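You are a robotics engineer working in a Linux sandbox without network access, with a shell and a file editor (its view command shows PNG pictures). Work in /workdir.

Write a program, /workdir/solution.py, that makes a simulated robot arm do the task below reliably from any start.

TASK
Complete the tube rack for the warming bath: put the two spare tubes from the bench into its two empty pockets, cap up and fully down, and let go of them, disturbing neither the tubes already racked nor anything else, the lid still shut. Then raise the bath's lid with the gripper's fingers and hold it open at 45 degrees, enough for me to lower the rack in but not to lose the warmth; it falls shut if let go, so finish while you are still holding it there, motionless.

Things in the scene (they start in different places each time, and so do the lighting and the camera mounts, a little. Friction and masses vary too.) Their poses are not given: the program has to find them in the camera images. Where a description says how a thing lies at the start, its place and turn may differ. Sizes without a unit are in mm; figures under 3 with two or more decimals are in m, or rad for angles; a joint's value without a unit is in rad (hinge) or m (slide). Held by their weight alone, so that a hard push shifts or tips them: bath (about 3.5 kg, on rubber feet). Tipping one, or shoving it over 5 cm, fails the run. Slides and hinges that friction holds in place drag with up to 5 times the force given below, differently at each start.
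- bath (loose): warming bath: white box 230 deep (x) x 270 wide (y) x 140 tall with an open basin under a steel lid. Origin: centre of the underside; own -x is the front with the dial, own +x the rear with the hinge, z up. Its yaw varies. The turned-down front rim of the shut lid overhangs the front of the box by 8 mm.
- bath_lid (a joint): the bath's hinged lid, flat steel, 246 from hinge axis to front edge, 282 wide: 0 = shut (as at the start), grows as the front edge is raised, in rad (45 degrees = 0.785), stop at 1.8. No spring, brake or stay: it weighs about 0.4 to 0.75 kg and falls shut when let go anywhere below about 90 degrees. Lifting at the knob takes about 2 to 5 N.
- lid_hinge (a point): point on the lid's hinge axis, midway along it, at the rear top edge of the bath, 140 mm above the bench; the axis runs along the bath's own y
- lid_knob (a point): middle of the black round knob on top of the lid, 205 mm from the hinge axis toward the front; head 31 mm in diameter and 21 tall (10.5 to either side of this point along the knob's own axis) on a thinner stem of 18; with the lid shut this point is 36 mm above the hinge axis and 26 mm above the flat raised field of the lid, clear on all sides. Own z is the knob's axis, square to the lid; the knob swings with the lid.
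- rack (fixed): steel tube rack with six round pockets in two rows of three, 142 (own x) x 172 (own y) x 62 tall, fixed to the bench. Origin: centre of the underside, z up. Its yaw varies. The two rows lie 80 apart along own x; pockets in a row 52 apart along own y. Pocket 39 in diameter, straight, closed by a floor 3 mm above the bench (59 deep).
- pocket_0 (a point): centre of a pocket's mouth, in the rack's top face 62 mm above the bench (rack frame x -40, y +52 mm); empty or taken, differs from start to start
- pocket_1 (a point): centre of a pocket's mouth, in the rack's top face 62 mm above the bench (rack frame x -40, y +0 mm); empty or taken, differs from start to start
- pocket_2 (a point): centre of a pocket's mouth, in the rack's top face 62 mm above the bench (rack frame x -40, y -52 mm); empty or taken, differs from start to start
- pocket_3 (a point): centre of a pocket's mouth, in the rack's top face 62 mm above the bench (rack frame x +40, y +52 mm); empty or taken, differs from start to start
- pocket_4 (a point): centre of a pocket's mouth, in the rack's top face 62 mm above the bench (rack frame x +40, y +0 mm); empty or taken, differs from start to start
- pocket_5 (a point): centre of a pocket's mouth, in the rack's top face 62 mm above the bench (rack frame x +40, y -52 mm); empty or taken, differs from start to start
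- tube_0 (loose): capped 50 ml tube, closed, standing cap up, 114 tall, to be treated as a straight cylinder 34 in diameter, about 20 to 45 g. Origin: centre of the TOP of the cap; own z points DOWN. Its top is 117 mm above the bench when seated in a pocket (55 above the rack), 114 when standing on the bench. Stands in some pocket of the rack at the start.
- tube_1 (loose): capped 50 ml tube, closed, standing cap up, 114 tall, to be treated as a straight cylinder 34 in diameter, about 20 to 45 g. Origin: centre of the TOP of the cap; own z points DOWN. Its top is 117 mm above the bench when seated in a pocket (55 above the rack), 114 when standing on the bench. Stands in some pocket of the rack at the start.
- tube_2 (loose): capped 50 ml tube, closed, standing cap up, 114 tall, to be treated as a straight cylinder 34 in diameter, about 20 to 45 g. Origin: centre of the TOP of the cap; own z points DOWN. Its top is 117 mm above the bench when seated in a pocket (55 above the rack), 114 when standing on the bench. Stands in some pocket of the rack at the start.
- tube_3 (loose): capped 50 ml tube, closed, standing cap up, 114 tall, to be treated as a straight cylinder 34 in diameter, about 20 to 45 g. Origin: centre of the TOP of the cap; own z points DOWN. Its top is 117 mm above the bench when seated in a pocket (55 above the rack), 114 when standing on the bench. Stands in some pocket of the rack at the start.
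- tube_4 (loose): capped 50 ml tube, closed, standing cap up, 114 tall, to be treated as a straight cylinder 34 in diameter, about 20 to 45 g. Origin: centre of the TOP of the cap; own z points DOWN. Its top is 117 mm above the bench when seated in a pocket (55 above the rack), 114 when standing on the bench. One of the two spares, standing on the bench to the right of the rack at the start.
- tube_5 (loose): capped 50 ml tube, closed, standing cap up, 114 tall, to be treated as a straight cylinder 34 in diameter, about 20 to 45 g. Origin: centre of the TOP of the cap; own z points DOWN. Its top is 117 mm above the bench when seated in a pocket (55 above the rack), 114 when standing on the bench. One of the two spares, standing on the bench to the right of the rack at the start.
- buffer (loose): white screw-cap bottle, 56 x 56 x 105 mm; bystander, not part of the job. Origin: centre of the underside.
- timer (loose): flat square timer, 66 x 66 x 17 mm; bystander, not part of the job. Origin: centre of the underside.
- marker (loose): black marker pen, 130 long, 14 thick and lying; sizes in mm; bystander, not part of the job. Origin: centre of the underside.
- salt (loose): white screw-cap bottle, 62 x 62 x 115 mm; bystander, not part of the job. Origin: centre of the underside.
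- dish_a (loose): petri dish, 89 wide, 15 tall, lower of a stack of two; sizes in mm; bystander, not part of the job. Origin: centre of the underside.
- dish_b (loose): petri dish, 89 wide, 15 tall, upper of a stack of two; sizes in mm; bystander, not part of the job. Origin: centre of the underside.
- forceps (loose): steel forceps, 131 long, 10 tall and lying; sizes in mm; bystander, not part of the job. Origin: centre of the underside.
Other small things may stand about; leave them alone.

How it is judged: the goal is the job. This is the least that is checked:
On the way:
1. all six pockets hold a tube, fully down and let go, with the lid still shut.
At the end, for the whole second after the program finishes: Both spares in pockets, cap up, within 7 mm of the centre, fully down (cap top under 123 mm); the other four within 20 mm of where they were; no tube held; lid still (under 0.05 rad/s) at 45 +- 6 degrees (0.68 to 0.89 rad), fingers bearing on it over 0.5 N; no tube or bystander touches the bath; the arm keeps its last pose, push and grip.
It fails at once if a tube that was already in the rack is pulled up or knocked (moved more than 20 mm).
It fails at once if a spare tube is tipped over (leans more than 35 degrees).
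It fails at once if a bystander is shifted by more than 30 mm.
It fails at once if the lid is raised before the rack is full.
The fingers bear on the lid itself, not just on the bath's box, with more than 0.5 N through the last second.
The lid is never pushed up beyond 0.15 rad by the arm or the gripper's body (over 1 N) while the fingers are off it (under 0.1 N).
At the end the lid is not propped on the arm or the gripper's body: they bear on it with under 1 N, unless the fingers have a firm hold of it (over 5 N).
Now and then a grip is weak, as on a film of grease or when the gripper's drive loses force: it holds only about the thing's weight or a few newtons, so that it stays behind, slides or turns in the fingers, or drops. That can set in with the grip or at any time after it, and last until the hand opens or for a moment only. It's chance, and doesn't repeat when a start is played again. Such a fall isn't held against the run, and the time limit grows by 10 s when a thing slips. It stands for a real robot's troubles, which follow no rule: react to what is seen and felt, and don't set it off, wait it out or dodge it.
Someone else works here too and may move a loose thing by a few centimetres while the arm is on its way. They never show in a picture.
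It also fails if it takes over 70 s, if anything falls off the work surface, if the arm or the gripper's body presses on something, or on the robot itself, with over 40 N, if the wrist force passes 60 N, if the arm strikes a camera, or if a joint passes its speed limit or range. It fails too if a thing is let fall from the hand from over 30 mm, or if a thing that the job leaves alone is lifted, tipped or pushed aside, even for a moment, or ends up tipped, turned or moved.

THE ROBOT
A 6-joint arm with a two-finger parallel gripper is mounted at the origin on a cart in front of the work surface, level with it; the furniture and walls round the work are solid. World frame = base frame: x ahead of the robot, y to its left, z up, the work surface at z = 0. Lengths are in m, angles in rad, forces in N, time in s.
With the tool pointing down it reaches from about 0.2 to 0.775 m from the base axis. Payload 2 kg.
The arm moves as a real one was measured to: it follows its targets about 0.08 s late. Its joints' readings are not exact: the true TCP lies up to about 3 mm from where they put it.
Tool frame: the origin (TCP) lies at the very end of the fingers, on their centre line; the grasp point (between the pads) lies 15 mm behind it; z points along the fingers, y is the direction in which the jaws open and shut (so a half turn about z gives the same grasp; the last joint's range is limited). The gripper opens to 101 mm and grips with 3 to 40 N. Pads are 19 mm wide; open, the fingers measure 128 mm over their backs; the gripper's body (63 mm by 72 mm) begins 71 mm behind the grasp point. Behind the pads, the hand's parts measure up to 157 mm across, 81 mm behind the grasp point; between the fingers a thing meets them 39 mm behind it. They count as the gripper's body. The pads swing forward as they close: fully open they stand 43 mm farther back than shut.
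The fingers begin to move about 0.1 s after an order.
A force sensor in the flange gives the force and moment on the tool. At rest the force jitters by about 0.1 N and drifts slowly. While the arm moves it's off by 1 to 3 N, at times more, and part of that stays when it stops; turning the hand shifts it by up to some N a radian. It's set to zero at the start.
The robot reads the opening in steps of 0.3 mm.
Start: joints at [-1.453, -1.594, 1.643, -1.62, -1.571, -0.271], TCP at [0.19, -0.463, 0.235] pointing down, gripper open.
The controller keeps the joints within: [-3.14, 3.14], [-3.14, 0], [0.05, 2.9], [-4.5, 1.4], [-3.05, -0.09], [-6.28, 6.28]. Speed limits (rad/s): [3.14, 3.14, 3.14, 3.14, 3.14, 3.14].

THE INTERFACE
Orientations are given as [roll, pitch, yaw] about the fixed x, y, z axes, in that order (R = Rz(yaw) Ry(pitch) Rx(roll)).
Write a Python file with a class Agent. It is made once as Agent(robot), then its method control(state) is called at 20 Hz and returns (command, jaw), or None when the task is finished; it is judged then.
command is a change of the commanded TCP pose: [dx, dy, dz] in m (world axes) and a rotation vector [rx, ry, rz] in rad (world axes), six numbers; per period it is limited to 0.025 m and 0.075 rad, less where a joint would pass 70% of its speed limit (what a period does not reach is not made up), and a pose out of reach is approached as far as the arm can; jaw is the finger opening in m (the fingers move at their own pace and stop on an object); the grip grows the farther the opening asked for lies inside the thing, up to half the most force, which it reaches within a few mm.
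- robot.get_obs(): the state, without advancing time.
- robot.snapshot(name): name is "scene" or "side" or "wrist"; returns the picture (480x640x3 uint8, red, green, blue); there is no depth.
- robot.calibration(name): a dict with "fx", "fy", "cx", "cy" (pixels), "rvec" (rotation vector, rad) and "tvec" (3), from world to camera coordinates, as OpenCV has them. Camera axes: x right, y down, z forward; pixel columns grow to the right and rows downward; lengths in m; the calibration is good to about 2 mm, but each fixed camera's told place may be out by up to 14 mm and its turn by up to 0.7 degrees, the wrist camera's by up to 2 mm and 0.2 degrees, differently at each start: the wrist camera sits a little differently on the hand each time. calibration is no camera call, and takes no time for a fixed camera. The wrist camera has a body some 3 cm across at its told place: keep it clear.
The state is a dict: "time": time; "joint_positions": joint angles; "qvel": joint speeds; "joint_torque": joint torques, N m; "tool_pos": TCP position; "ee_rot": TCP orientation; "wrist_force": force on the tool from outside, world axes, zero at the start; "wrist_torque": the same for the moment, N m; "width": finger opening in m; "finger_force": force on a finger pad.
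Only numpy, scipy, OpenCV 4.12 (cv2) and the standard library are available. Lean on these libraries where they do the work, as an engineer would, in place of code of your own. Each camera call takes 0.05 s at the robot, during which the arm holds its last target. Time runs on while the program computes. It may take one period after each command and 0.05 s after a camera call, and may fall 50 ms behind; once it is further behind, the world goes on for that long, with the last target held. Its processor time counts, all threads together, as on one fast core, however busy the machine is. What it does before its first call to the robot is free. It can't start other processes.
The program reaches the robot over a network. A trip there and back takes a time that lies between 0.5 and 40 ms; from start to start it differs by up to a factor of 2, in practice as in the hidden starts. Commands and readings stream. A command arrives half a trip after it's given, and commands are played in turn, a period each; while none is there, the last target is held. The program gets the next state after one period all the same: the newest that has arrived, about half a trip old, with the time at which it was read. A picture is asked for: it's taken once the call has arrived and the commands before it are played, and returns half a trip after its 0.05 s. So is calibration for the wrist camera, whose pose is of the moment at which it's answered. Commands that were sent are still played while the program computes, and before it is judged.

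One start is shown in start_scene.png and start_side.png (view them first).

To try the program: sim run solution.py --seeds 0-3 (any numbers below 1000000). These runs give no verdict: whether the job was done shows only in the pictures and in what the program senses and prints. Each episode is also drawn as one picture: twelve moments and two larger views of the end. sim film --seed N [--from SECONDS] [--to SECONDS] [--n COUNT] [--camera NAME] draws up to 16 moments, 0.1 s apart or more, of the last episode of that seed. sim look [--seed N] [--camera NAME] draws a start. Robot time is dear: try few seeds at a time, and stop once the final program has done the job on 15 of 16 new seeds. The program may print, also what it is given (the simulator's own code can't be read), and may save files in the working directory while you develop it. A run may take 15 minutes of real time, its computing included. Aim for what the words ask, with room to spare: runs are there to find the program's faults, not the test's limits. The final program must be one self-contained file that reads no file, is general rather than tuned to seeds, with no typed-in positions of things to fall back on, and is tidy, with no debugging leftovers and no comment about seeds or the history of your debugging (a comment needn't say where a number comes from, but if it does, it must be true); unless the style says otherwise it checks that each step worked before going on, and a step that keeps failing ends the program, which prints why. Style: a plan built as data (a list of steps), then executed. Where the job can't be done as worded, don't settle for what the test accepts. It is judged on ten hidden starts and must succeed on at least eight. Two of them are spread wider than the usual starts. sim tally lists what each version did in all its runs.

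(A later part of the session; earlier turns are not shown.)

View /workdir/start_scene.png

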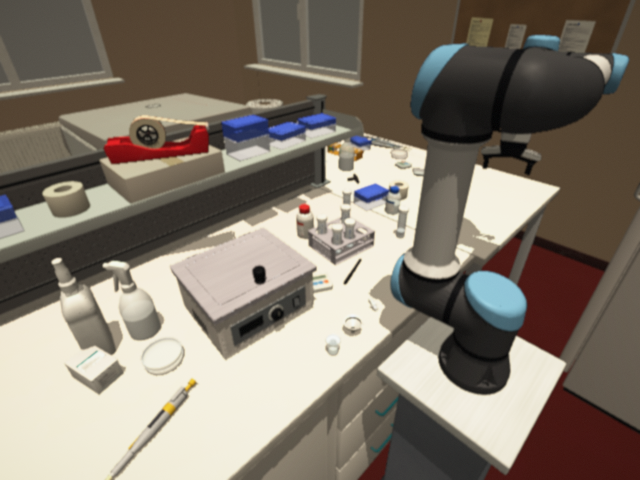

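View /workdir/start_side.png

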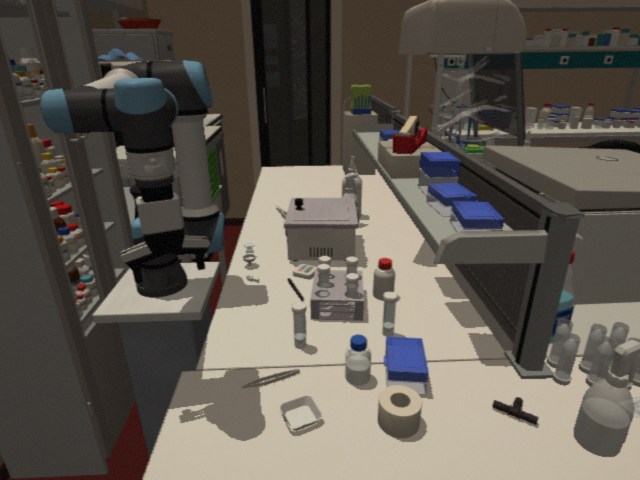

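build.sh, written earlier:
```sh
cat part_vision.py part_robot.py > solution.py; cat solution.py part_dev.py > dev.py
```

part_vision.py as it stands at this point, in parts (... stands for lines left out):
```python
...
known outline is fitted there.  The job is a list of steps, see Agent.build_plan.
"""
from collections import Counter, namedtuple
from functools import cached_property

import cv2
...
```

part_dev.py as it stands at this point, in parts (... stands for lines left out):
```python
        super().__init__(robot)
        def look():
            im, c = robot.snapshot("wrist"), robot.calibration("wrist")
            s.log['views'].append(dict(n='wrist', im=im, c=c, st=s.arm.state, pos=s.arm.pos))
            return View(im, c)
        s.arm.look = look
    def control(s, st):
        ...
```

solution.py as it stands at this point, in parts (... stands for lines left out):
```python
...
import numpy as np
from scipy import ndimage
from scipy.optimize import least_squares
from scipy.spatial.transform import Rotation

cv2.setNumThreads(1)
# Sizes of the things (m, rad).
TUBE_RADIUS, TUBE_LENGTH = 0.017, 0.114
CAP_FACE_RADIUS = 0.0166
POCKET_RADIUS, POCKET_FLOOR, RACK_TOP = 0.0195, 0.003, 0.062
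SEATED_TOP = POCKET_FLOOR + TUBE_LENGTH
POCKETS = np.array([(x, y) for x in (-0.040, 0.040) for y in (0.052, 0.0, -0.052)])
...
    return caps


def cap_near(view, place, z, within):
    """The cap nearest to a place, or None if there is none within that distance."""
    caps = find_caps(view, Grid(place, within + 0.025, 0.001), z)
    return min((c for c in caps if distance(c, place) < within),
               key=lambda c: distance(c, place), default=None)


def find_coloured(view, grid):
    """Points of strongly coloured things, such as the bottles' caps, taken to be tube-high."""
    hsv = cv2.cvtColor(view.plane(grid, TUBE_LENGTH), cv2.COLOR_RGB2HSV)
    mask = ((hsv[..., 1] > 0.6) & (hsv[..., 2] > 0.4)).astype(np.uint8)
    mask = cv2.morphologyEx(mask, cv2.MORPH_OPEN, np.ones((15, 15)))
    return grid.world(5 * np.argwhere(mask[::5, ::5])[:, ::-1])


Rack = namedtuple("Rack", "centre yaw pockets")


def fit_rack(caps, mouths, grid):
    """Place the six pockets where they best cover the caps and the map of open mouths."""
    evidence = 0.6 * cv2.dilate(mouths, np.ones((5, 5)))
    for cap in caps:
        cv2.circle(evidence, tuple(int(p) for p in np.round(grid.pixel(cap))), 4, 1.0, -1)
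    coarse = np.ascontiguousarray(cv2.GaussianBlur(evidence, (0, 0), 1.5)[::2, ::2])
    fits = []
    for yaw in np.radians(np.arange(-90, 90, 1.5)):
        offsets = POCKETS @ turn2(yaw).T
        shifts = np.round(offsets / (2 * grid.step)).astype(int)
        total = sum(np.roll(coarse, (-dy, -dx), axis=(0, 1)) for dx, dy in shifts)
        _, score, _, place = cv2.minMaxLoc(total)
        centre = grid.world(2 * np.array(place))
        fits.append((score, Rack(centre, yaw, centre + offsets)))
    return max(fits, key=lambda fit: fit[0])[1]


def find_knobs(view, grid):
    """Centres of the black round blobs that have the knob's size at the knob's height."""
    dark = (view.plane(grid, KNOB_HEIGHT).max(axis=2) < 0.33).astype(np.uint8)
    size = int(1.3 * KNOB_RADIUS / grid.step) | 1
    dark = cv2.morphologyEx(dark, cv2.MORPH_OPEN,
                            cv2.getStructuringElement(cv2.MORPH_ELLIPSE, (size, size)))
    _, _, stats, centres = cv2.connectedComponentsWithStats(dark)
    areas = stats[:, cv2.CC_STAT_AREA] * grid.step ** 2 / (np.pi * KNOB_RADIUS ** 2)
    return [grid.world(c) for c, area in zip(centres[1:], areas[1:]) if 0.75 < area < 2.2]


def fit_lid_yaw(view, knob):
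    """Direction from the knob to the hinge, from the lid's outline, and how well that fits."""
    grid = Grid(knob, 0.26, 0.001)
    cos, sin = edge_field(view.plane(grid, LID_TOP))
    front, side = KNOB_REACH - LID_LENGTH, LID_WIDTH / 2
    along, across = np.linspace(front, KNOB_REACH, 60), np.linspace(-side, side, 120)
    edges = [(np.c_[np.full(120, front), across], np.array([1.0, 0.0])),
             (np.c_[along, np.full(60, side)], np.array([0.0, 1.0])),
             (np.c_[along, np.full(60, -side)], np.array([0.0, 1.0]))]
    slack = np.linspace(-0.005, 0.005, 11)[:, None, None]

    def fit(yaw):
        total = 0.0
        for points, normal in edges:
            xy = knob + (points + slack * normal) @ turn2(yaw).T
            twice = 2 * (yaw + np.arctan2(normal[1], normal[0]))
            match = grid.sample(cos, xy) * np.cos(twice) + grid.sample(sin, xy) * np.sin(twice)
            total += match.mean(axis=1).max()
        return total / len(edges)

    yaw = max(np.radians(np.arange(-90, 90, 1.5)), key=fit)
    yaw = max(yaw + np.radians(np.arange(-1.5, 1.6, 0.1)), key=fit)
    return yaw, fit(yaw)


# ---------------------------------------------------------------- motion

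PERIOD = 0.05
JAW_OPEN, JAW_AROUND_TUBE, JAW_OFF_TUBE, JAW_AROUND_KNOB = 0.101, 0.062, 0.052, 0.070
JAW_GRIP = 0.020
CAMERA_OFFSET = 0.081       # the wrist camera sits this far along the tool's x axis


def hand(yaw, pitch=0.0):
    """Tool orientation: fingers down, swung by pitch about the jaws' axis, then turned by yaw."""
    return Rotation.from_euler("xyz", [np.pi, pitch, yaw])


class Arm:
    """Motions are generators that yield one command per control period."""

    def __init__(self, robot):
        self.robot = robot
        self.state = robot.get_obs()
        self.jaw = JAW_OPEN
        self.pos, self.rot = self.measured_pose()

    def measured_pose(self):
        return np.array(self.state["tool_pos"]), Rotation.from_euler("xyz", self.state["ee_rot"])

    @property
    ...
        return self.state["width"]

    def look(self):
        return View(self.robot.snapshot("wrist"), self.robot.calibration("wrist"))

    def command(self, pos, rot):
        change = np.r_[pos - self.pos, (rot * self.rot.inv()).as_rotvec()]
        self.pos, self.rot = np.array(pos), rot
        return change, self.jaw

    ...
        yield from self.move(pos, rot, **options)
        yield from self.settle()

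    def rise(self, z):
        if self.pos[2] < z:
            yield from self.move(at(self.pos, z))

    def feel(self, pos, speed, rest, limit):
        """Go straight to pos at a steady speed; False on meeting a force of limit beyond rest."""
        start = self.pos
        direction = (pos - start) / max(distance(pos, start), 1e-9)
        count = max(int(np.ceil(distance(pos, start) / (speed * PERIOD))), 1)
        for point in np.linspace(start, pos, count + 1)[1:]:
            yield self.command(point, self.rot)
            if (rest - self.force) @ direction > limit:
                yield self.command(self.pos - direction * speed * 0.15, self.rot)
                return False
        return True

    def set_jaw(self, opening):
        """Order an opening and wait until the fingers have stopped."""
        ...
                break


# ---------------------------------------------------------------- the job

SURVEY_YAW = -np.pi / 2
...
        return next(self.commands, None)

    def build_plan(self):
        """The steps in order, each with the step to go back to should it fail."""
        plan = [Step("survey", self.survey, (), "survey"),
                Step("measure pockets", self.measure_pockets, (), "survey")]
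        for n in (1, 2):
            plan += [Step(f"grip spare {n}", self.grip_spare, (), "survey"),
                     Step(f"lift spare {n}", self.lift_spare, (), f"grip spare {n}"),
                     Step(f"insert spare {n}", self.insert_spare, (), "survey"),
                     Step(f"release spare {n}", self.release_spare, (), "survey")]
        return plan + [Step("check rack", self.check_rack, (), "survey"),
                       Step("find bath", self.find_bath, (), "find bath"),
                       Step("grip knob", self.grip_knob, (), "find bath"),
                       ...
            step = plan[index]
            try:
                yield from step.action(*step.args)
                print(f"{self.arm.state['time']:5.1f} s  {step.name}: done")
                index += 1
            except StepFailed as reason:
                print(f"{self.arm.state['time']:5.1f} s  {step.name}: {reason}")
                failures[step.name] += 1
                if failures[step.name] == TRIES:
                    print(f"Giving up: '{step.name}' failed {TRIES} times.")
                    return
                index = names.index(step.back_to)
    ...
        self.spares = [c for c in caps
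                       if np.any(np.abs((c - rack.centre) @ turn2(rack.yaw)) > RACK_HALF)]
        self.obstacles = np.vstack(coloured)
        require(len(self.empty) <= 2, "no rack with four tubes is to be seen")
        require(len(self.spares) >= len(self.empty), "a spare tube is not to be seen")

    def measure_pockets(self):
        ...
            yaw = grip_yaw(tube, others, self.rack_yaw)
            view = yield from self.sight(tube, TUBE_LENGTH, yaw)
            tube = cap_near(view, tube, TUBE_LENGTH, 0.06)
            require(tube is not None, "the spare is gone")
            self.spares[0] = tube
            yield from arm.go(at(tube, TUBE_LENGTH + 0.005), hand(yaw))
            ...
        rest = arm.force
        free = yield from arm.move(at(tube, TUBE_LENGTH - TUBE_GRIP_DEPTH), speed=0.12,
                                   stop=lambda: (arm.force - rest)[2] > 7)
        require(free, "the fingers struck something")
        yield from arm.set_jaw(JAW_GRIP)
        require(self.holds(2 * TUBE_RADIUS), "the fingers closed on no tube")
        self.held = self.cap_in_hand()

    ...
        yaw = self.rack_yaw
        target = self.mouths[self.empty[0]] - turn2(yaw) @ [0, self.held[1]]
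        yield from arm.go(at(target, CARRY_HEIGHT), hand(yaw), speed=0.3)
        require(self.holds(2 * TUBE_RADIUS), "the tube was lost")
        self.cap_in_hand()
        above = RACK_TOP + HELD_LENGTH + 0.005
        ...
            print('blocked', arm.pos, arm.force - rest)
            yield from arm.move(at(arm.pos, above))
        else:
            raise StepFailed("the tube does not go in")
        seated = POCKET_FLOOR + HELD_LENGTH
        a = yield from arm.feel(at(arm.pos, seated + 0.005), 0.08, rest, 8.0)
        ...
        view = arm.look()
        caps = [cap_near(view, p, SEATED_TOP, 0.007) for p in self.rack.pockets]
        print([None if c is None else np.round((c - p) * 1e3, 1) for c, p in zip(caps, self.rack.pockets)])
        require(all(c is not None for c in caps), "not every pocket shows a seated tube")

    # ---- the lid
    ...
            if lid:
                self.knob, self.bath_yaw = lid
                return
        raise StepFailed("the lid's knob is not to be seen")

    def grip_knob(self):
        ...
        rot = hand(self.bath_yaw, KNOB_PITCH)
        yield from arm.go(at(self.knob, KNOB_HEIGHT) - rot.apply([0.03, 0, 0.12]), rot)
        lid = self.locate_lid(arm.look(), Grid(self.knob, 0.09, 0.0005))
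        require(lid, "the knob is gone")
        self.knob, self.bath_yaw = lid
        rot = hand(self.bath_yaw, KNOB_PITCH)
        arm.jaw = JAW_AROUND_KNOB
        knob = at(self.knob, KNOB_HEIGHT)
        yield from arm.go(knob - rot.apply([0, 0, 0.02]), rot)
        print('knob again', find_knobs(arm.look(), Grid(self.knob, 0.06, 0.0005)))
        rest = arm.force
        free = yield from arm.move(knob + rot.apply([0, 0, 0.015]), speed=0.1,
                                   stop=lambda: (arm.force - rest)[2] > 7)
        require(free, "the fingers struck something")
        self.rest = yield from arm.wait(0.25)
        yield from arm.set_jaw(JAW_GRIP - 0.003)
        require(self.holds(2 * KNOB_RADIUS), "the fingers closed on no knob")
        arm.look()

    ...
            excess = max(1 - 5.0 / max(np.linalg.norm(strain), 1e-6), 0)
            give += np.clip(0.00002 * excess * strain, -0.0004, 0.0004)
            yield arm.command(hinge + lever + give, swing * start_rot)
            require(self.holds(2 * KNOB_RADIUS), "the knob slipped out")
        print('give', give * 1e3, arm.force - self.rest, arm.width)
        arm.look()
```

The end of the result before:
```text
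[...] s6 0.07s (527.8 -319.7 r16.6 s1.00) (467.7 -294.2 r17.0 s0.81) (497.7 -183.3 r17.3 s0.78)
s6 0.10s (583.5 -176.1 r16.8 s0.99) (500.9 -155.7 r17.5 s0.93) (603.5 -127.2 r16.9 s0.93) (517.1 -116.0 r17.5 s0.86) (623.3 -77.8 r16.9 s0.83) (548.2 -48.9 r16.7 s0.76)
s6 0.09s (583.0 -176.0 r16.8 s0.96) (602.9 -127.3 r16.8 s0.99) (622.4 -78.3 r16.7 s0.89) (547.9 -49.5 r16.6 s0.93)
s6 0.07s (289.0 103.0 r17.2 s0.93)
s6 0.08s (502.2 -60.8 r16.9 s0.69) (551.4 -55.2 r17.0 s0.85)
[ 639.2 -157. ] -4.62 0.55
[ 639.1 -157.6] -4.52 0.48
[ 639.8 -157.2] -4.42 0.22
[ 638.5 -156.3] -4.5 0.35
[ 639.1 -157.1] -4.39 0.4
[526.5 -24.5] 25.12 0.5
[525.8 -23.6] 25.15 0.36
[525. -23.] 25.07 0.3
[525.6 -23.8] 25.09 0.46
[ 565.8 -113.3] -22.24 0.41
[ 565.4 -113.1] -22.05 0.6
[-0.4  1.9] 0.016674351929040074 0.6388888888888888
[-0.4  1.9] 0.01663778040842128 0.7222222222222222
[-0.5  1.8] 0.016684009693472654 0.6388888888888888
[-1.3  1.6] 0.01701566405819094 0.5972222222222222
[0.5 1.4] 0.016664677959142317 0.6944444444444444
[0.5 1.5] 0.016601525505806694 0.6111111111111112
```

```bash
cd /workdir; python3 - <<'E'
s=open('part_vision.py').read()
s=s.replace("< 0.0009]","< 0.0011]")
s=s.replace("POCKET_RADIUS, POCKET_FLOOR, RACK_TOP = 0.0195,","MOUTH_RADIUS, POCKET_FLOOR, RACK_TOP = 0.0205,")
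s+='''

def cap_near(view, place, z, within):
    """Centre of the cap nearest to a place, or None if there is none within that distance."""
    caps = [c.centre for c in find_caps(view, Grid(place, within + 0.025, 0.001), z)]
    return min((c for c in caps if distance(c, place) < within),
               key=lambda c: distance(c, place), default=None)


def agreed_caps(sightings):
    """The caps that two views put in one place; circles at other heights shift between views."""
    caps = []
    for i, seen in enumerate(sightings):
        for cap in seen:
            if any(distance(cap, other) < 0.0035 for earlier in sightings[:i] for other in earlier):
                caps = [c for c in caps if distance(c, cap) > 2 * TUBE_RADIUS] + [cap]
    return caps


def find_coloured(view, grid):
    """Points of strongly coloured things, such as the bottles' caps, taken to be tube-high."""
    hsv = cv2.cvtColor(view.plane(grid, TUBE_LENGTH), cv2.COLOR_RGB2HSV)
    mask = ((hsv[..., 1] > 0.6) & (hsv[..., 2] > 0.3)).astype(np.uint8)
    mask = cv2.dilate(cv2.erode(mask, np.ones((15, 15))), np.ones((31, 31)))
    return grid.world(6 * np.argwhere(mask[::6, ::6])[:, ::-1])


class Rack(namedtuple("Rack", "centre yaw")):
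    @property
    def pockets(self):
        return self.centre + POCKETS @ turn2(self.yaw).T

    def covers(self, xy):
        return bool(np.all(np.abs((xy - self.centre) @ turn2(self.yaw)) < RACK_HALF))


def place_rack(caps, mouths, grid):
    """Put the six pockets where they best cover the caps and the map of open mouths."""
    evidence = 0.6 * cv2.dilate(mouths, np.ones((5, 5)))
    for cap in caps:
        cv2.circle(evidence, tuple(int(p) for p in np.round(grid.pixel(cap))), 4, 1.0, -1)
    coarse = np.ascontiguousarray(cv2.GaussianBlur(evidence, (0, 0), 1.5)[::2, ::2])
    fits = []
    for yaw in np.radians(np.arange(-90, 90, 1.5)):
        shifts = np.round(POCKETS @ turn2(yaw).T / (2 * grid.step)).astype(int)
        total = sum(np.roll(coarse, (-dy, -dx), axis=(0, 1)) for dx, dy in shifts)
        _, score, _, place = cv2.minMaxLoc(total)
        fits.append((score, Rack(grid.world(2 * np.array(place)), yaw)))
    return max(fits, key=lambda fit: fit[0])[1]


def fit_rack(view, rack):
    """Refine the rack's pose on the edges of its top face; also returns the share of them seen."""
    points, normals = sides(-RACK_HALF, RACK_HALF, 30)
    points = np.vstack([points, *(pocket + MOUTH_RADIUS * ring(30) for pocket in POCKETS)])
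    normals = np.vstack([normals, *[ring(30)] * len(POCKETS)])
    for reach in (0.006, 0.003):
        *rack, support = fit_shape(view, RACK_TOP, points, normals, *rack, reach)
    return Rack(*rack), support


def fit_mount(views, places):
    """The correction of the camera's mount that makes all views agree on the racked caps."""
    pixels = np.full((len(views), len(places), 2), np.nan)
    for i, view in enumerate(views):
        for j, place in enumerate(places):
            cap = cap_near(view, place, SEATED_TOP, 0.008)
            if cap is not None:
                pixels[i, j] = view.project(cap, SEATED_TOP)[0]
    seen = ~np.isnan(pixels[..., 0])
    spread = np.repeat([0.004, 0.002], 3)

    def residuals(scaled):
        xy = np.array([view.remounted(scaled * spread).unproject(np.nan_to_num(p), SEATED_TOP)
                       for view, p in zip(views, pixels)])
        mean = (xy * seen[..., None]).sum(axis=0) / np.maximum(seen.sum(axis=0), 1)[:, None]
        return np.r_[(xy - mean)[seen].ravel() / 0.0004, scaled]

    fit = least_squares(residuals, np.zeros(6), loss="soft_l1")
    print('mount', fit.x * spread * 1e3, seen.sum(axis=1), 'rms', residuals(np.zeros(6)).std() * .4, fit.fun[:-6].std() * .4)
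    return fit.x * spread


def find_knobs(view, grid):
    """Centres of the black round blobs that have the knob's size at the knob's height."""
    dark = (view.plane(grid, KNOB_HEIGHT).max(axis=2) < 0.3).astype(np.uint8)
    size = int(1.3 * KNOB_RADIUS / grid.step) | 1
    dark = cv2.morphologyEx(dark, cv2.MORPH_OPEN,
                            cv2.getStructuringElement(cv2.MORPH_ELLIPSE, (size, size)))
    _, _, stats, centres = cv2.connectedComponentsWithStats(dark)
    areas = stats[:, cv2.CC_STAT_AREA] * grid.step ** 2 / (np.pi * KNOB_RADIUS ** 2)
    return [grid.world(c) for c, area in zip(centres[1:], areas[1:]) if 0.7 < area < 2.2]


'''
old=open('old_tail.py').read()
s+=old[old.index('def fit_lid_yaw'):]
s+='''

def find_lid(view, grid):
    """The knob's place and the bath's yaw, or None if no shut lid is in the picture."""
    fits = [(knob, *fit_lid_yaw(view, knob)) for knob in find_knobs(view, grid)]
    print('lid', fits)
    knob, yaw, score = max(fits, key=lambda fit: fit[2], default=(None, None, 0))
    return (knob, yaw) if score > 0.35 else None
'''
open('part_vision.py','w').write(s)

r=open('part_robot.py').read()
r=r[:r.index('# ---------------------------------------------------------------- the job')]
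r=r.replace('''CAMERA_OFFSET = 0.081       # the wrist camera sits this far along the tool's x axis
''','''TCP_OFFSET = np.array([0, 0, 0.015])            # the TCP, seen from the grasp point
CAMERA_OFFSET = np.array([0.081, 0, -0.158])    # the wrist camera, seen from the grasp point
SHELF_FRONT, SHELF_UNDERSIDE = 0.715, 0.255     # the shelf over the back of the bench
''')
r=r.replace('''def hand(yaw, pitch=0.0):
    """Tool orientation: fingers down, swung by pitch about the jaws' axis, then turned by yaw."""
    return Rotation.from_euler("xyz", [np.pi, pitch, yaw])
''','''def hand(yaw, lean=0.0):
    """Fingers down, the camera on the side given by yaw, the body leaning toward that side."""
    return Rotation.from_euler("xyz", [np.pi, lean, yaw])


@lru_cache
def hand_points(opening):
    """Points on the outside of the fingers, knuckles, body, wrist and camera, in tool axes."""
    def box(x, y, near, far):
        return [(i * x, j * y, -z) for i in (-1, 0, 1) for j in (-1, -0.5, 0, 0.5, 1)
                for z in np.linspace(near, far, 5)]
    return np.vstack([box(0.0105, opening / 2 + 0.014, -0.015, 0.020),
                      box(0.016, opening / 2 + 0.026, 0.030, 0.090),
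                      box(0.032, 0.036, 0.071, 0.218),
                      *(np.c_[0.045 * ring(12), np.full(12, -z)] for z in (0.22, 0.32)),
                      CAMERA_OFFSET + box(0.018, 0.018, -0.018, 0.018)])


def shelf_gap(pos, rot, opening):
    """How far the parts of the hand that are as high as the shelf stay in front of it."""
    points = pos + rot.apply(hand_points(opening))
    return SHELF_FRONT - points[points[:, 2] > SHELF_UNDERSIDE, 0].max()


def bench_gap(pos, rot, opening, obstacles):
    """How far the low parts of the hand stay from the obstacles, given as a k-d tree."""
    points = pos + rot.apply(hand_points(opening))
    return obstacles.query(points[points[:, 2] < SEATED_TOP + 0.004, :2])[0].min()
''')
r=r.replace('''    """Motions are generators that yield one command per control period."""''','''    """Moves the grasp point.  Motions are generators that yield one command per period."""''')
r=r.replace('''        self.jaw = JAW_OPEN
''','''        self.jaw = JAW_OPEN
        self.mount = np.zeros(6)
''')
r=r.replace('''        return np.array(self.state["tool_pos"]), Rotation.from_euler("xyz", self.state["ee_rot"])''','''        rot = Rotation.from_euler("xyz", self.state["ee_rot"])
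        return self.state["tool_pos"] - rot.apply(TCP_OFFSET), rot''')
r=r.replace('self.robot.calibration("wrist"))','self.robot.calibration("wrist"), self.mount)')
r=r.replace('''        change = np.r_[pos - self.pos, (rot * self.rot.inv()).as_rotvec()]
''','''        shift = pos + rot.apply(TCP_OFFSET) - self.pos - self.rot.apply(TCP_OFFSET)
        change = np.r_[shift, (rot * self.rot.inv()).as_rotvec()]
''')
r=r.replace('''    def rise(self, z):
        if self.pos[2] < z:
            yield from self.move(at(self.pos, z))
''','''    def rise(self, z):
        if self.pos[2] < z:
            yield from self.move(at(self.pos, z))

    def back_off(self, z):
        """Rise to height z, drawing back from under the shelf as far as the open hand needs."""
        if self.pos[2] < CLEAR_HEIGHT:
            yield from self.move(at(self.pos, CLEAR_HEIGHT), speed=0.25)
        if self.pos[0] > SHELF_FRONT - 0.11:
            yield from self.move(np.r_[SHELF_FRONT - 0.11, self.pos[1:]])
        self.jaw = JAW_OPEN
        yield from self.rise(z)

    def holds(self, size):
        return abs(self.width - size) < 0.006
''')
r=r.replace("SHELF_FRONT, SHELF_UNDERSIDE =","CLEAR_HEIGHT = 0.155                            # the fingertips pass over the tubes\nSHELF_FRONT, SHELF_UNDERSIDE =")
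open('part_arm.py','w').write(r)
s=open('part_vision.py').read().replace("import cached_property","import cached_property, lru_cache").replace("from scipy.spatial.transform","from scipy.spatial import cKDTree\nfrom scipy.spatial.transform")
open('part_vision.py','w').write(s)
E
cat > part_job.py <<'E'
# ---------------------------------------------------------------- the job

SWEEP_YAW, SWEEP_HEIGHT = -np.pi / 2, 0.345
RACK_SWEEP = [(0.51, y) for y in (-0.42, -0.33, -0.24, -0.15, -0.06)]
BATH_SWEEP = [(0.44, 0.24), (0.36, 0.34), (0.36, 0.12)]
SIGHT_HEIGHT = 0.24
GRIP_HEIGHT = TUBE_LENGTH - 0.027       # the grasp point, above the tube's foot
CARRY_HEIGHT = SEATED_TOP + GRIP_HEIGHT + 0.025
KNOB_LEAN = 0.3         # toward the bath's front, so that the hand ends less far over its rear
TRIES = 4

Step = namedtuple("Step", "name action back_to needed", defaults=[lambda: True])


class StepFailed(Exception):
    pass


def require(condition, reason):
    if not condition:
        raise StepFailed(reason)


def roomiest_yaw(place, lean, opening, obstacles, preferred):
    """The hand's yaw with most room to work on a tube at a place, and a figure for that room."""
    low, high = at(place, GRIP_HEIGHT), at(place, CARRY_HEIGHT)

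    def merit(yaw):
        rot = hand(yaw, lean)
        room = min(bench_gap(low, rot, opening, obstacles),
                   shelf_gap(at(place, CLEAR_HEIGHT), rot, opening),
                   shelf_gap(high, rot, 2 * TUBE_RADIUS), 0.012)
        return room - 0.001 * abs(yaw - preferred)

    yaw = max(np.radians(np.arange(-225, -44, 5)), key=merit)
    return yaw, merit(yaw)


class Agent:
    def __init__(self, robot):
        self.arm = Arm(robot)
        self.sweep = []                     # the views of the latest survey
        self.rack = None
        self.rack_measured = False
        self.empty = []                     # numbers of the empty pockets
        self.spares = []
        self.bystanders = np.empty((0, 2))
        self.commands = self.execute(self.build_plan())

    def control(self, state):
        self.arm.state = state
        return next(self.commands, None)

    def build_plan(self):
        """The steps in order, each with the step to go back to should it fail."""
        plan = [Step("survey", self.survey, "survey"),
                Step("measure rack", self.measure_rack, "survey", lambda: not self.rack_measured)]
        for n in (1, 2):
            def needed(racked=n):
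                return len(self.empty) > 2 - racked
            plan += [Step(f"find spare {n}", self.find_spare, "survey", needed),
                     Step(f"grip spare {n}", self.grip_spare, f"find spare {n}", needed),
                     Step(f"lift spare {n}", self.lift_spare, f"find spare {n}", needed),
                     Step(f"insert spare {n}", self.insert_spare, "survey", needed)]
        return plan + [Step("check rack", self.check_rack, "survey"),
                       Step("find bath", self.find_bath, "find bath"),
                       Step("find knob", self.find_knob, "find bath"),
                       Step("grip knob", self.grip_knob, "find knob"),
                       Step("raise lid", self.raise_lid, "find knob")]

    def execute(self, plan):
        names = [step.name for step in plan]
        failures = Counter()
        index = 0
        while index < len(plan):
            step = plan[index]
            try:
                if step.needed():
                    yield from step.action()
                    print(f"{self.arm.state['time']:5.1f} s  {step.name}: done")
                index += 1
            except StepFailed as reason:
                print(f"{self.arm.state['time']:5.1f} s  {step.name}: {reason}")
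                failures[step.name] += 1
                if failures[step.name] == TRIES:
                    print(f"Giving up: '{step.name}' failed {TRIES} times.")
                    return
                index = names.index(step.back_to)

    # ---- looking

    def sight(self, place, yaw, height=SIGHT_HEIGHT, lead=0.06):
        """A picture from above, with the place lead away from under the camera."""
        rot = hand(yaw)
        pos = at(place - turn2(yaw) @ [CAMERA_OFFSET[0] - lead, 0], height)
        pos[0] -= max(0.02 - shelf_gap(pos, rot, self.arm.jaw), 0)
        yield from self.arm.go(pos, rot)
        return self.arm.look()

    def survey(self):
        arm = self.arm
        yield from arm.back_off(SIGHT_HEIGHT)
        grid = Grid((0.50, -0.19), np.array([0.26, 0.33]), 0.001)
        self.sweep, sightings, coloured = [], [], []
        mouths = np.zeros(grid.size[::-1], np.float32)
        for spot in RACK_SWEEP:
            yield from arm.go(at(spot, SWEEP_HEIGHT), hand(SWEEP_YAW))
            view = arm.look()
            self.sweep.append(view)
            sightings.append([c.centre for c in find_caps(view, grid, (TUBE_LENGTH + SEATED_TOP) / 2)])
            coloured.append(find_coloured(view, grid))
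            if not self.rack_measured:
                mouths = np.maximum(mouths, ring_map(view.plane(grid, RACK_TOP), grid, MOUTH_RADIUS))
        caps = agreed_caps(sightings)
        if not self.rack_measured:
            self.rack = place_rack(caps, mouths, grid)
        self.empty = [i for i, pocket in enumerate(self.rack.pockets)
                      if all(distance(pocket, c) > 0.008 for c in caps)]
        self.spares = [c for c in caps if not self.rack.covers(c)]
        self.bystanders = np.vstack(coloured)
        print(self.rack, self.empty, self.spares)
        require(len(self.empty) <= 2, "no rack with four tubes is to be seen")
        require(len(self.spares) >= len(self.empty), "a spare tube is not to be seen")

    def measure_rack(self):
        """Look from two sides, which also shows how the camera sits on the hand."""
        views = []
        for yaw in (-np.pi, -np.pi / 2):
            views.append((yield from self.sight(self.rack.centre, yaw, lead=0.07)))
        mount = fit_mount(self.sweep + views, np.delete(self.rack.pockets, self.empty, axis=0))
        (first, seen_first), (second, seen_second) = (
            fit_rack(view.remounted(mount), self.rack) for view in views)
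        print(first, seen_first, second, seen_second)
        require(min(seen_first, seen_second) > 0.2 and distance(first.centre, second.centre) < 0.003,
                "the rack's edges do not fit")
        self.rack = Rack((first.centre + second.centre) / 2, (first.yaw + second.yaw) / 2)
        self.arm.mount = mount
        self.rack_measured = True

    # ---- the tubes

    def obstacles(self, tubes):
        rims = np.reshape(tubes, (-1, 1, 2)) + TUBE_RADIUS * ring(16)
        return cKDTree(np.vstack([self.bystanders, rims.reshape(-1, 2)]))

    def choose_hold(self):
        """The hand's orientations for picking and racking the next spare, with one lean for both."""
        pockets, number = self.rack.pockets, self.empty[0]
        round_spare = self.obstacles([*self.spares[1:], *pockets])
        round_pocket = self.obstacles([*self.spares[1:], *np.delete(pockets, number, axis=0)])
        holds = []
        for lean in (0.0, 0.2, 0.35):
            put, put_room = roomiest_yaw(pockets[number], lean, JAW_OFF_TUBE, round_pocket,
                                         self.rack.yaw - np.pi / 2)
            pick, pick_room = roomiest_yaw(self.spares[0], lean, JAW_AROUND_TUBE, round_spare, put)
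            holds.append((min(put_room, pick_room) - 0.005 * lean, lean, pick, put))
        room, lean, pick, put = max(holds)
        print('hold', room, lean, np.degrees([pick, put]))
        self.pick_rot, self.put_rot = hand(pick, lean), hand(put, lean)
        return pick

    def find_spare(self):
        arm = self.arm
        yield from arm.back_off(CLEAR_HEIGHT)
        arm.jaw = JAW_AROUND_TUBE
        view = yield from self.sight(self.spares[0], self.choose_hold())
        caps = [c.centre for c in find_caps(view, Grid(self.spares[0], 0.085, 0.001), TUBE_LENGTH)]
        caps = [c for c in caps if not self.rack.covers(c)]
        require(caps, "the spare is gone")
        tube = min(caps, key=lambda c: distance(c, self.spares[0]))
        moved = distance(tube, self.spares[0]) > 0.008
        self.spares[0] = tube
        if moved:
            self.choose_hold()

    def grip_spare(self):
        arm = self.arm
        tube = self.spares[0]
        yield from arm.go(at(tube, TUBE_LENGTH + 0.022), self.pick_rot)
        cap = cap_near(arm.look(), tube, TUBE_LENGTH, 0.005)
        require(cap is not None, "the spare has been moved")
        print('tube', tube, (cap - tube) * 1e3)
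        rest = arm.force
        free = yield from arm.move(at(tube, GRIP_HEIGHT), speed=0.12,
                                   stop=lambda: (arm.force - rest)[2] > 6)
        require(free, "the fingers struck something")
        yield from arm.set_jaw(JAW_GRIP)
        if not arm.holds(2 * TUBE_RADIUS):
            yield from arm.set_jaw(JAW_AROUND_TUBE)
            raise StepFailed("the fingers closed on no tube")

    def sag(self):
        """How far the tube has slid down in the fingers; None if it is no longer in them."""
        arm = self.arm
        if not arm.holds(2 * TUBE_RADIUS):
            return None
        view = arm.look()
        top = arm.pos[2] + TUBE_LENGTH - GRIP_HEIGHT
        fits = []
        for z in top - np.arange(0, 0.04, 0.004):
            fits.append((fit_cap(view, arm.pos[:2], z), z))
            if fits[0][0].support > 0.55:
                break
        cap, z = max(fits, key=lambda fit: fit[0].support)
        ray = cap.centre - view.eye[:2]
        share = (arm.pos[:2] - view.eye[:2]) @ ray / (ray @ ray)
        sag = top - view.eye[2] - share * (z - view.eye[2])
        print('sag %.1f' % (sag * 1e3), 'side', (view.eye[:2] + share * ray - arm.pos[:2]) * 1e3, 'r %.1f s %.2f' % (cap.radius * 1e3, cap.support), arm.width, '%.1f' % arm.state['finger_force'])
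        return sag

    def set_down(self, sag):
        """Stand the tube back where it was and let go."""
        arm = self.arm
        if sag is not None:
            yield from arm.go(at(self.spares[0], arm.pos[2]), self.pick_rot, speed=0.3)
            height = GRIP_HEIGHT + sag
            yield from arm.go(at(arm.pos, min(height + 0.004, arm.pos[2])), speed=0.2)
            yield from arm.feel(at(arm.pos, height - 0.004), 0.012, arm.force, 3.0)
        yield from arm.set_jaw(JAW_AROUND_TUBE)

    def lift_spare(self):
        arm = self.arm
        for height in (GRIP_HEIGHT + 0.014, CARRY_HEIGHT):
            yield from arm.go(at(arm.pos, height), speed=0.25)
            sag = self.sag()
            if sag is None or sag > 0.008:
                yield from self.set_down(sag)
                raise StepFailed("the tube slipped")

    def insert_spare(self):
        arm = self.arm
        pocket = self.rack.pockets[self.empty[0]]
        yield from arm.go(at(pocket, CARRY_HEIGHT), self.put_rot, speed=0.3)
        sag = self.sag()
        require(sag is not None, "the tube was lost")
        above = RACK_TOP + GRIP_HEIGHT + sag + 0.005
        yield from arm.go(at(pocket, above), speed=0.2)
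        rest = yield from arm.wait(0.1)
        for offset in [np.zeros(2), *(0.003 * ring(6))]:
            yield from arm.move(at(pocket + offset, above))
            if (yield from arm.feel(at(pocket + offset, above - 0.011), 0.015, rest, 3.0)):
                break
            print('blocked', arm.pos, arm.force - rest)
            yield from arm.move(at(arm.pos, above))
        else:
            yield from arm.move(at(arm.pos, CARRY_HEIGHT))
            yield from self.set_down(self.sag())
            raise StepFailed("the tube does not go in")
        seated = POCKET_FLOOR + GRIP_HEIGHT + sag
        a = yield from arm.feel(at(arm.pos, seated + 0.005), 0.08, rest, 8.0)
        yield from arm.settle()
        print('wall', arm.force - rest)
        b = yield from arm.feel(at(arm.pos, seated - 0.004), 0.01, arm.force, 3.0)
        print('seat', a, b, (arm.pos[2] - seated) * 1e3, arm.force - rest)
        yield from arm.set_jaw(JAW_OFF_TUBE)
        self.empty.pop(0)
        self.spares.pop(0)

    def check_rack(self):
        yield from self.arm.back_off(CLEAR_HEIGHT)
        unseen = list(self.rack.pockets)
        for yaw, height in ((-0.6 * np.pi, 0.27), (-0.8 * np.pi, 0.32), (-np.pi, 0.27)):
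            view = yield from self.sight(self.rack.centre, yaw, height, lead=0.08)
            print([None if c is None else np.round((c - p) * 1e3, 1) for p in unseen for c in [cap_near(view, p, SEATED_TOP, 0.005)]])
            unseen = [p for p in unseen if cap_near(view, p, SEATED_TOP, 0.005) is None]
            if not unseen:
                return
        raise StepFailed("not every pocket shows a seated tube")

    # ---- the lid

    def find_bath(self):
        arm = self.arm
        yield from arm.back_off(SIGHT_HEIGHT)
        for spot in BATH_SWEEP:
            yield from arm.go(at(spot, SWEEP_HEIGHT + 0.05), hand(-np.pi))
            lid = find_lid(arm.look(), Grid(spot, 0.3, 0.001))
            if lid:
                self.knob, self.bath_yaw = lid
                return
        raise StepFailed("the lid's knob is not to be seen")

    def find_knob(self):
        yield from self.arm.back_off(SIGHT_HEIGHT)
        view = yield from self.sight(self.knob, self.bath_yaw - np.pi, 0.29, lead=0.04)
        lid = find_lid(view, Grid(self.knob, 0.09, 0.0005))
        require(lid, "the knob is gone")
        self.knob, self.bath_yaw = lid

    def grip_knob(self):
        arm = self.arm
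        arm.jaw = JAW_AROUND_KNOB
        yield from arm.go(at(self.knob, KNOB_HEIGHT + 0.035), hand(self.bath_yaw - np.pi, KNOB_LEAN))
        knobs = find_knobs(arm.look(), Grid(self.knob, 0.04, 0.0005))
        print('knob again', [(k - self.knob) * 1e3 for k in knobs])
        require(any(distance(k, self.knob) < 0.008 for k in knobs), "the bath has been moved")
        rest = arm.force
        free = yield from arm.move(at(self.knob, KNOB_HEIGHT), speed=0.1,
                                   stop=lambda: (arm.force - rest)[2] > 6)
        require(free, "the fingers struck something")
        self.rest = yield from arm.wait(0.3)
        yield from arm.set_jaw(JAW_GRIP - 0.003)
        print('knob', arm.width, arm.force - self.rest)
        require(arm.holds(2 * KNOB_RADIUS), "the fingers closed on no knob")
        arm.look()

    def raise_lid(self):
        arm = self.arm
        axis = at(turn2(self.bath_yaw)[:, 1], 0)
        hinge = at(self.knob + turn2(self.bath_yaw) @ [KNOB_REACH, 0], HINGE_HEIGHT)
        start, start_rot = arm.pos, arm.rot
        give = np.zeros(3)
        for u in np.r_[np.linspace(0, 1, 50)[1:], np.ones(10)]:
            swing = Rotation.from_rotvec(axis * LID_GOAL * u * u * (3 - 2 * u))
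            lever = swing.apply(start - hinge)
            tangent = np.cross(axis, lever) / np.linalg.norm(lever)
            strain = arm.force - self.rest
            strain -= tangent * (strain @ tangent)
            excess = max(1 - 5.0 / max(np.linalg.norm(strain), 1e-6), 0)
            give += np.clip(0.00002 * excess * strain, -0.0004, 0.0004)
            yield arm.command(hinge + lever + give, swing * start_rot)
            require(arm.holds(2 * KNOB_RADIUS), "the knob slipped out")
        print('give', give * 1e3, arm.force - self.rest, arm.width)
        arm.look()
E
sed -i 's/return View(im, c)/return View(im, c, s.arm.mount)/; s/pos=s.arm.pos))/pos=s.arm.pos, mount=s.arm.mount))/' part_dev.py
echo 'cat part_vision.py part_arm.py part_job.py > solution.py; cat solution.py part_dev.py > dev.py' > build.sh; rm part_robot.py; sh build.sh; sim run dev.py --seeds 0-2
```

```text
seed 0: ran (42.53 s, 1.21 s of it while the program computed)
  peaks (forces smoothed over 0.04 s; joint_speed as a share of its limit): {'wrist_N': 9.94, 'joint_speed': 0.62}
  printed:
    Rack(centre=array([ 0.64 , -0.158]), yaw=np.float64(-0.07853981633974483)) [0, 5] [array([ 0.4014, -0.3554]), array([ 0.4956, -0.2569])]
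      5.3 s  survey: done
    mount [-1.2743 -0.1211  0.5604 -0.1108  2.0975 -1.1558] [1 2 3 4 3 4 4] rms 0.8920873309311008 0.09924894765426344
    Rack(centre=array([ 0.6382, -0.1599]), yaw=np.float64(-0.07918849157964082)) 0.51 Rack(centre=array([ 0.6384, -0.1596]), yaw=np.float64(-0.07782281686959039)) 0.49333333333333335
      9.8 s  measure rack: done
    hold 0.011921494345775385 0.0 [-90. -90.]
     11.5 s  find spare 1: done
    tube [ 0.399  -0.3576] [-0.404   1.1089]
     13.7 s  grip spare 1: done
    sag -1.7 side [-0.8829  0.0284] r 16.4 s 0.58 0.033228 18.3
    sag -1.7 side [-1.0422  0.0315] r 16.5 s 0.58 0.033228 18.3
     15.2 s  lift spare 1: done
    sag -1.9 side [-0.9848  0.0302] r 16.5 s 0.58 0.033228 18.3
    wall [-0.7002  0.24    0.5064]
    seat True False 2.7105263157894828 [-2.6931  1.2717 12.2755]
     20.6 s  insert spare 1: done
    hold 0.004672924940239824 0.35 [-135. -135.]
     22.2 s  find spare 2: done
    tube [ 0.4942 -0.2593] [1.3744 1.7856]
     24.3 s  grip spare 2: done
    sag -1.3 side [-0.4965  0.5184] r 16.5 s 0.76 0.033228 18.3
    sag -1.3 side [-0.4767  0.4979] r 16.5 s 0.62 0.033228 18.3
     25.9 s  lift spare 2: done
    sag -1.2 side [-0.4814  0.5027] r 16.6 s 0.81 0.033228 18.3
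    wall [ 0.6423 -0.037  -0.4568]
    seat True False 2.7105263157894828 [-1.1338  0.3456  7.2805]
     30.6 s  insert spare 2: done
    [array([0.1, 0.5]), array([-0.3,  0. ]), array([-0.4,  0.5]), array([ 0. , -0.7]), array([-0.7,  0.5]), array([0.5, 0.2])]
     32.4 s  check rack: done
    lid [(array([0.4199, 0.1898]), np.float64(0.3438298626428829), np.float64(0.8650717535795754))]
     34.5 s  find bath: done
    lid [(array([0.4203, 0.1906]), np.float64(0.3385938748868999), np.float64(0.6898952306799169))]
     35.5 s  find knob: done
    knob again [array([-2.8726, -0.2631])]
    knob 0.030104000000000002 [-4.7551  1.5229  4.4651]
     38.1 s  grip knob: done
    give [-0.6413  0.3023  0.5546] [-7.1685  0.8877 -0.1363] 0.030104000000000002
     41.1 s  raise lid: done
    LOG d/r_18331d.pkl
seed 1: ran (48.62 s, 1.36 s of it while the program computed)
  peaks (forces smoothed over 0.04 s; joint_speed as a share of its limit): {'wrist_N': 9.88, 'joint_speed': 0.59}
  printed:
    Rack(centre=array([ 0.526, -0.024]), yaw=np.float64(0.44505895925855404)) [2, 4] [array([ 0.4567, -0.2784]), array([ 0.6603, -0.2815])]
      5.2 s  survey: done
    mount [ 1.447   0.1909 -0.2688 -1.8011  2.3041 -0.8376] [0 0 3 4 4 4 4] rms 1.0105118838806002 0.13301247294807875
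    Rack(centre=array([ 0.5245, -0.0264]), yaw=np.float64(0.4387672908692548)) 0.5 Rack(centre=array([ 0.525 , -0.0264]), yaw=np.float64(0.43819270320236736)) 0.43
      9.6 s  measure rack: done
    hold 0.011910585853363055 0.0 [-70. -70.]
     11.1 s  find spare 1: done
    tube [ 0.4546 -0.2801] [ 0.1092 -0.1312]
     13.2 s  grip spare 1: done
    sag 0.4 side [-0.1108 -0.0327] r 16.5 s 0.65 0.033228 18.4
    sag 0.4 side [-0.2613 -0.0778] r 16.5 s 0.67 0.033228 18.4
     14.8 s  lift spare 1: done
    sag 0.3 side [-0.1031 -0.0305] r 16.5 s 0.68 0.033228 18.4
    wall [ 0.1294  0.1224 -0.005 ]
    seat True False 0.3421052631578936 [-1.3779  0.7508 10.2704]
     19.7 s  insert spare 1: done
    hold 0.010040068911403119 0.2 [-120.  -65.]
     21.4 s  find spare 2: done
     22.3 s  grip spare 2: the spare has been moved
    hold 0.010850413438825186 0.0 [-85. -70.]
     24.0 s  find spare 2: done
    tube [ 0.6582 -0.2833] [0.1713 0.3496]
     26.1 s  grip spare 2: done
    sag -0.3 side [-0.2834 -0.0078] r 16.7 s 0.69 0.033228 18.3
    sag -0.3 side [-0.2699 -0.0074] r 16.7 s 0.72 0.033228 18.3
     27.7 s  lift spare 2: done
    sag -0.7 side [-0.3484 -0.1042] r 16.9 s 0.57 0.033228 18.3
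    wall [-0.0349 -0.3336  0.2396]
    seat True False 0.3421052631578936 [-2.8049 -0.1324 13.2075]
     33.1 s  insert spare 2: done
    [array([ 0.6, -0.7]), array([ 0.1, -0.1]), array([-0., -0.]), array([-0.2, -0.8]), array([0.5, 0.2]), array([-0.5,  0.2])]
     34.5 s  check rack: done
    lid []
    lid [(array([0.4139, 0.3058]), np.float64(0.09773843811168248), np.float64(0.8549656633661916))]
     37.3 s  find bath: done
    lid []
     38.4 s  find knob: the knob is gone
    lid []
    lid [(array([0.4139, 0.3058]), np.float64(0.09773843811168248), np.float64(0.8499492645494481))]
     40.2 s  find bath: done
    lid []
     41.3 s  find knob: the knob is gone
    lid []
    lid [(array([0.4139, 0.3058]), np.float64(0.09773843811168248), np.float64(0.8580791481234201))]
     43.2 s  find bath: done
    lid []
     44.2 s  find knob: the knob is gone
    lid []
    lid [(array([0.4139, 0.3058]), np.float64(0.10122909661567114), np.float64(0.8554938440994357))]
     46.1 s  find bath: done
    lid []
     47.2 s  find knob: the knob is gone
    Giving up: 'find knob' failed 4 times.
    LOG d/r_5f11e3.pkl
seed 2: ran (41.56 s, 1.32 s of it while the program computed)
  peaks (forces smoothed over 0.04 s; joint_speed as a share of its limit): {'wrist_N': 14.67, 'joint_speed': 0.62}; upsets: ['tube_4 was moved 19 mm at 10.6 s']
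  printed:
    Rack(centre=array([ 0.546, -0.09 ]), yaw=np.float64(-0.1308996938995747)) [0, 5] [array([ 0.503 , -0.2839]), array([ 0.6204, -0.3136])]
      5.4 s  survey: done
    mount [ 0.7725  0.8925  3.2513 -0.2509  2.4321  0.1927] [0 3 4 4 4 4 4] rms 0.8081495124284228 0.11086605073912757
    Rack(centre=array([ 0.546 , -0.0923]), yaw=np.float64(-0.12308172360176081)) 0.49333333333333335 Rack(centre=array([ 0.546, -0.092]), yaw=np.float64(-0.12373454424116707)) 0.5
      9.9 s  measure rack: done
    hold 0.011812548143030701 0.0 [-95. -95.]
    hold 0.011812548143030701 0.0 [-95. -95.]
     11.3 s  find spare 1: done
    tube [ 0.52   -0.2947] [0.0831 0.1924]
     13.4 s  grip spare 1: done
    sag -0.4 side [-0.4803  0.0606] r 16.7 s 0.71 0.033228 18.3
    sag 1.4 side [-0.4928  0.0621] r 17.6 s 0.65 0.033228 18.3
     15.0 s  lift spare 1: done
    sag -0.5 side [-0.5206  0.0654] r 16.8 s 0.65 0.033228 18.3
    wall [-0.1827  0.0342  0.2172]
    seat True False 0.3421052631578936 [-4.0716  0.7524 17.5723]
     20.2 s  insert spare 1: done
    hold 0.011812548143030703 0.0 [-95. -95.]
     21.9 s  find spare 2: done
    tube [ 0.6217 -0.3153] [0.0488 0.3189]
     24.1 s  grip spare 2: done
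    sag -0.4 side [-0.4802  0.0606] r 16.7 s 0.71 0.033228 18.3
    sag -0.4 side [-0.4127  0.0524] r 16.7 s 0.71 0.033228 18.3
     25.6 s  lift spare 2: done
    sag -0.7 side [-0.2699  0.0347] r 16.9 s 0.72 0.033228 18.3
    wall [-0.4111  0.2335 -0.1816]
    seat True False 0.8157894736842142 [-2.2933  0.5401 10.1388]
     30.4 s  insert spare 2: done
    [array([ 0.3, -0.4]), array([-0.4, -0. ]), array([0.1, 0.6]), array([ 0.1, -0.1]), array([-0.6,  0.3]), array([-0.2,  0.1])]
     31.7 s  check rack: done
    lid [(array([0.4189, 0.3026]), np.float64(-0.3333578871309169), np.float64(0.8470565146045129))]
     33.6 s  find bath: done
    lid [(array([0.4195, 0.3052]), np.float64(-0.34033920413889424), np.float64(0.6779265393596333))]
     34.6 s  find knob: done
    knob again [array([-1.2688, -0.4434])]
    knob 0.030104000000000002 [-1.8963 -0.0873  2.9241]
     37.1 s  grip knob: done
    give [-0.4189  0.2067  0.5779] [-3.9605  2.3016  2.1384] 0.030104000000000002
     40.1 s  raise lid: done
    LOG d/r_3a7c4c.pkl
seed 0 drawn, picture: /workdir/pics/film_12_0.png
seed 1 drawn, picture: /workdir/pics/film_12_1.png
seed 2 drawn, picture: /workdir/pics/film_12_2.png
3 run
```

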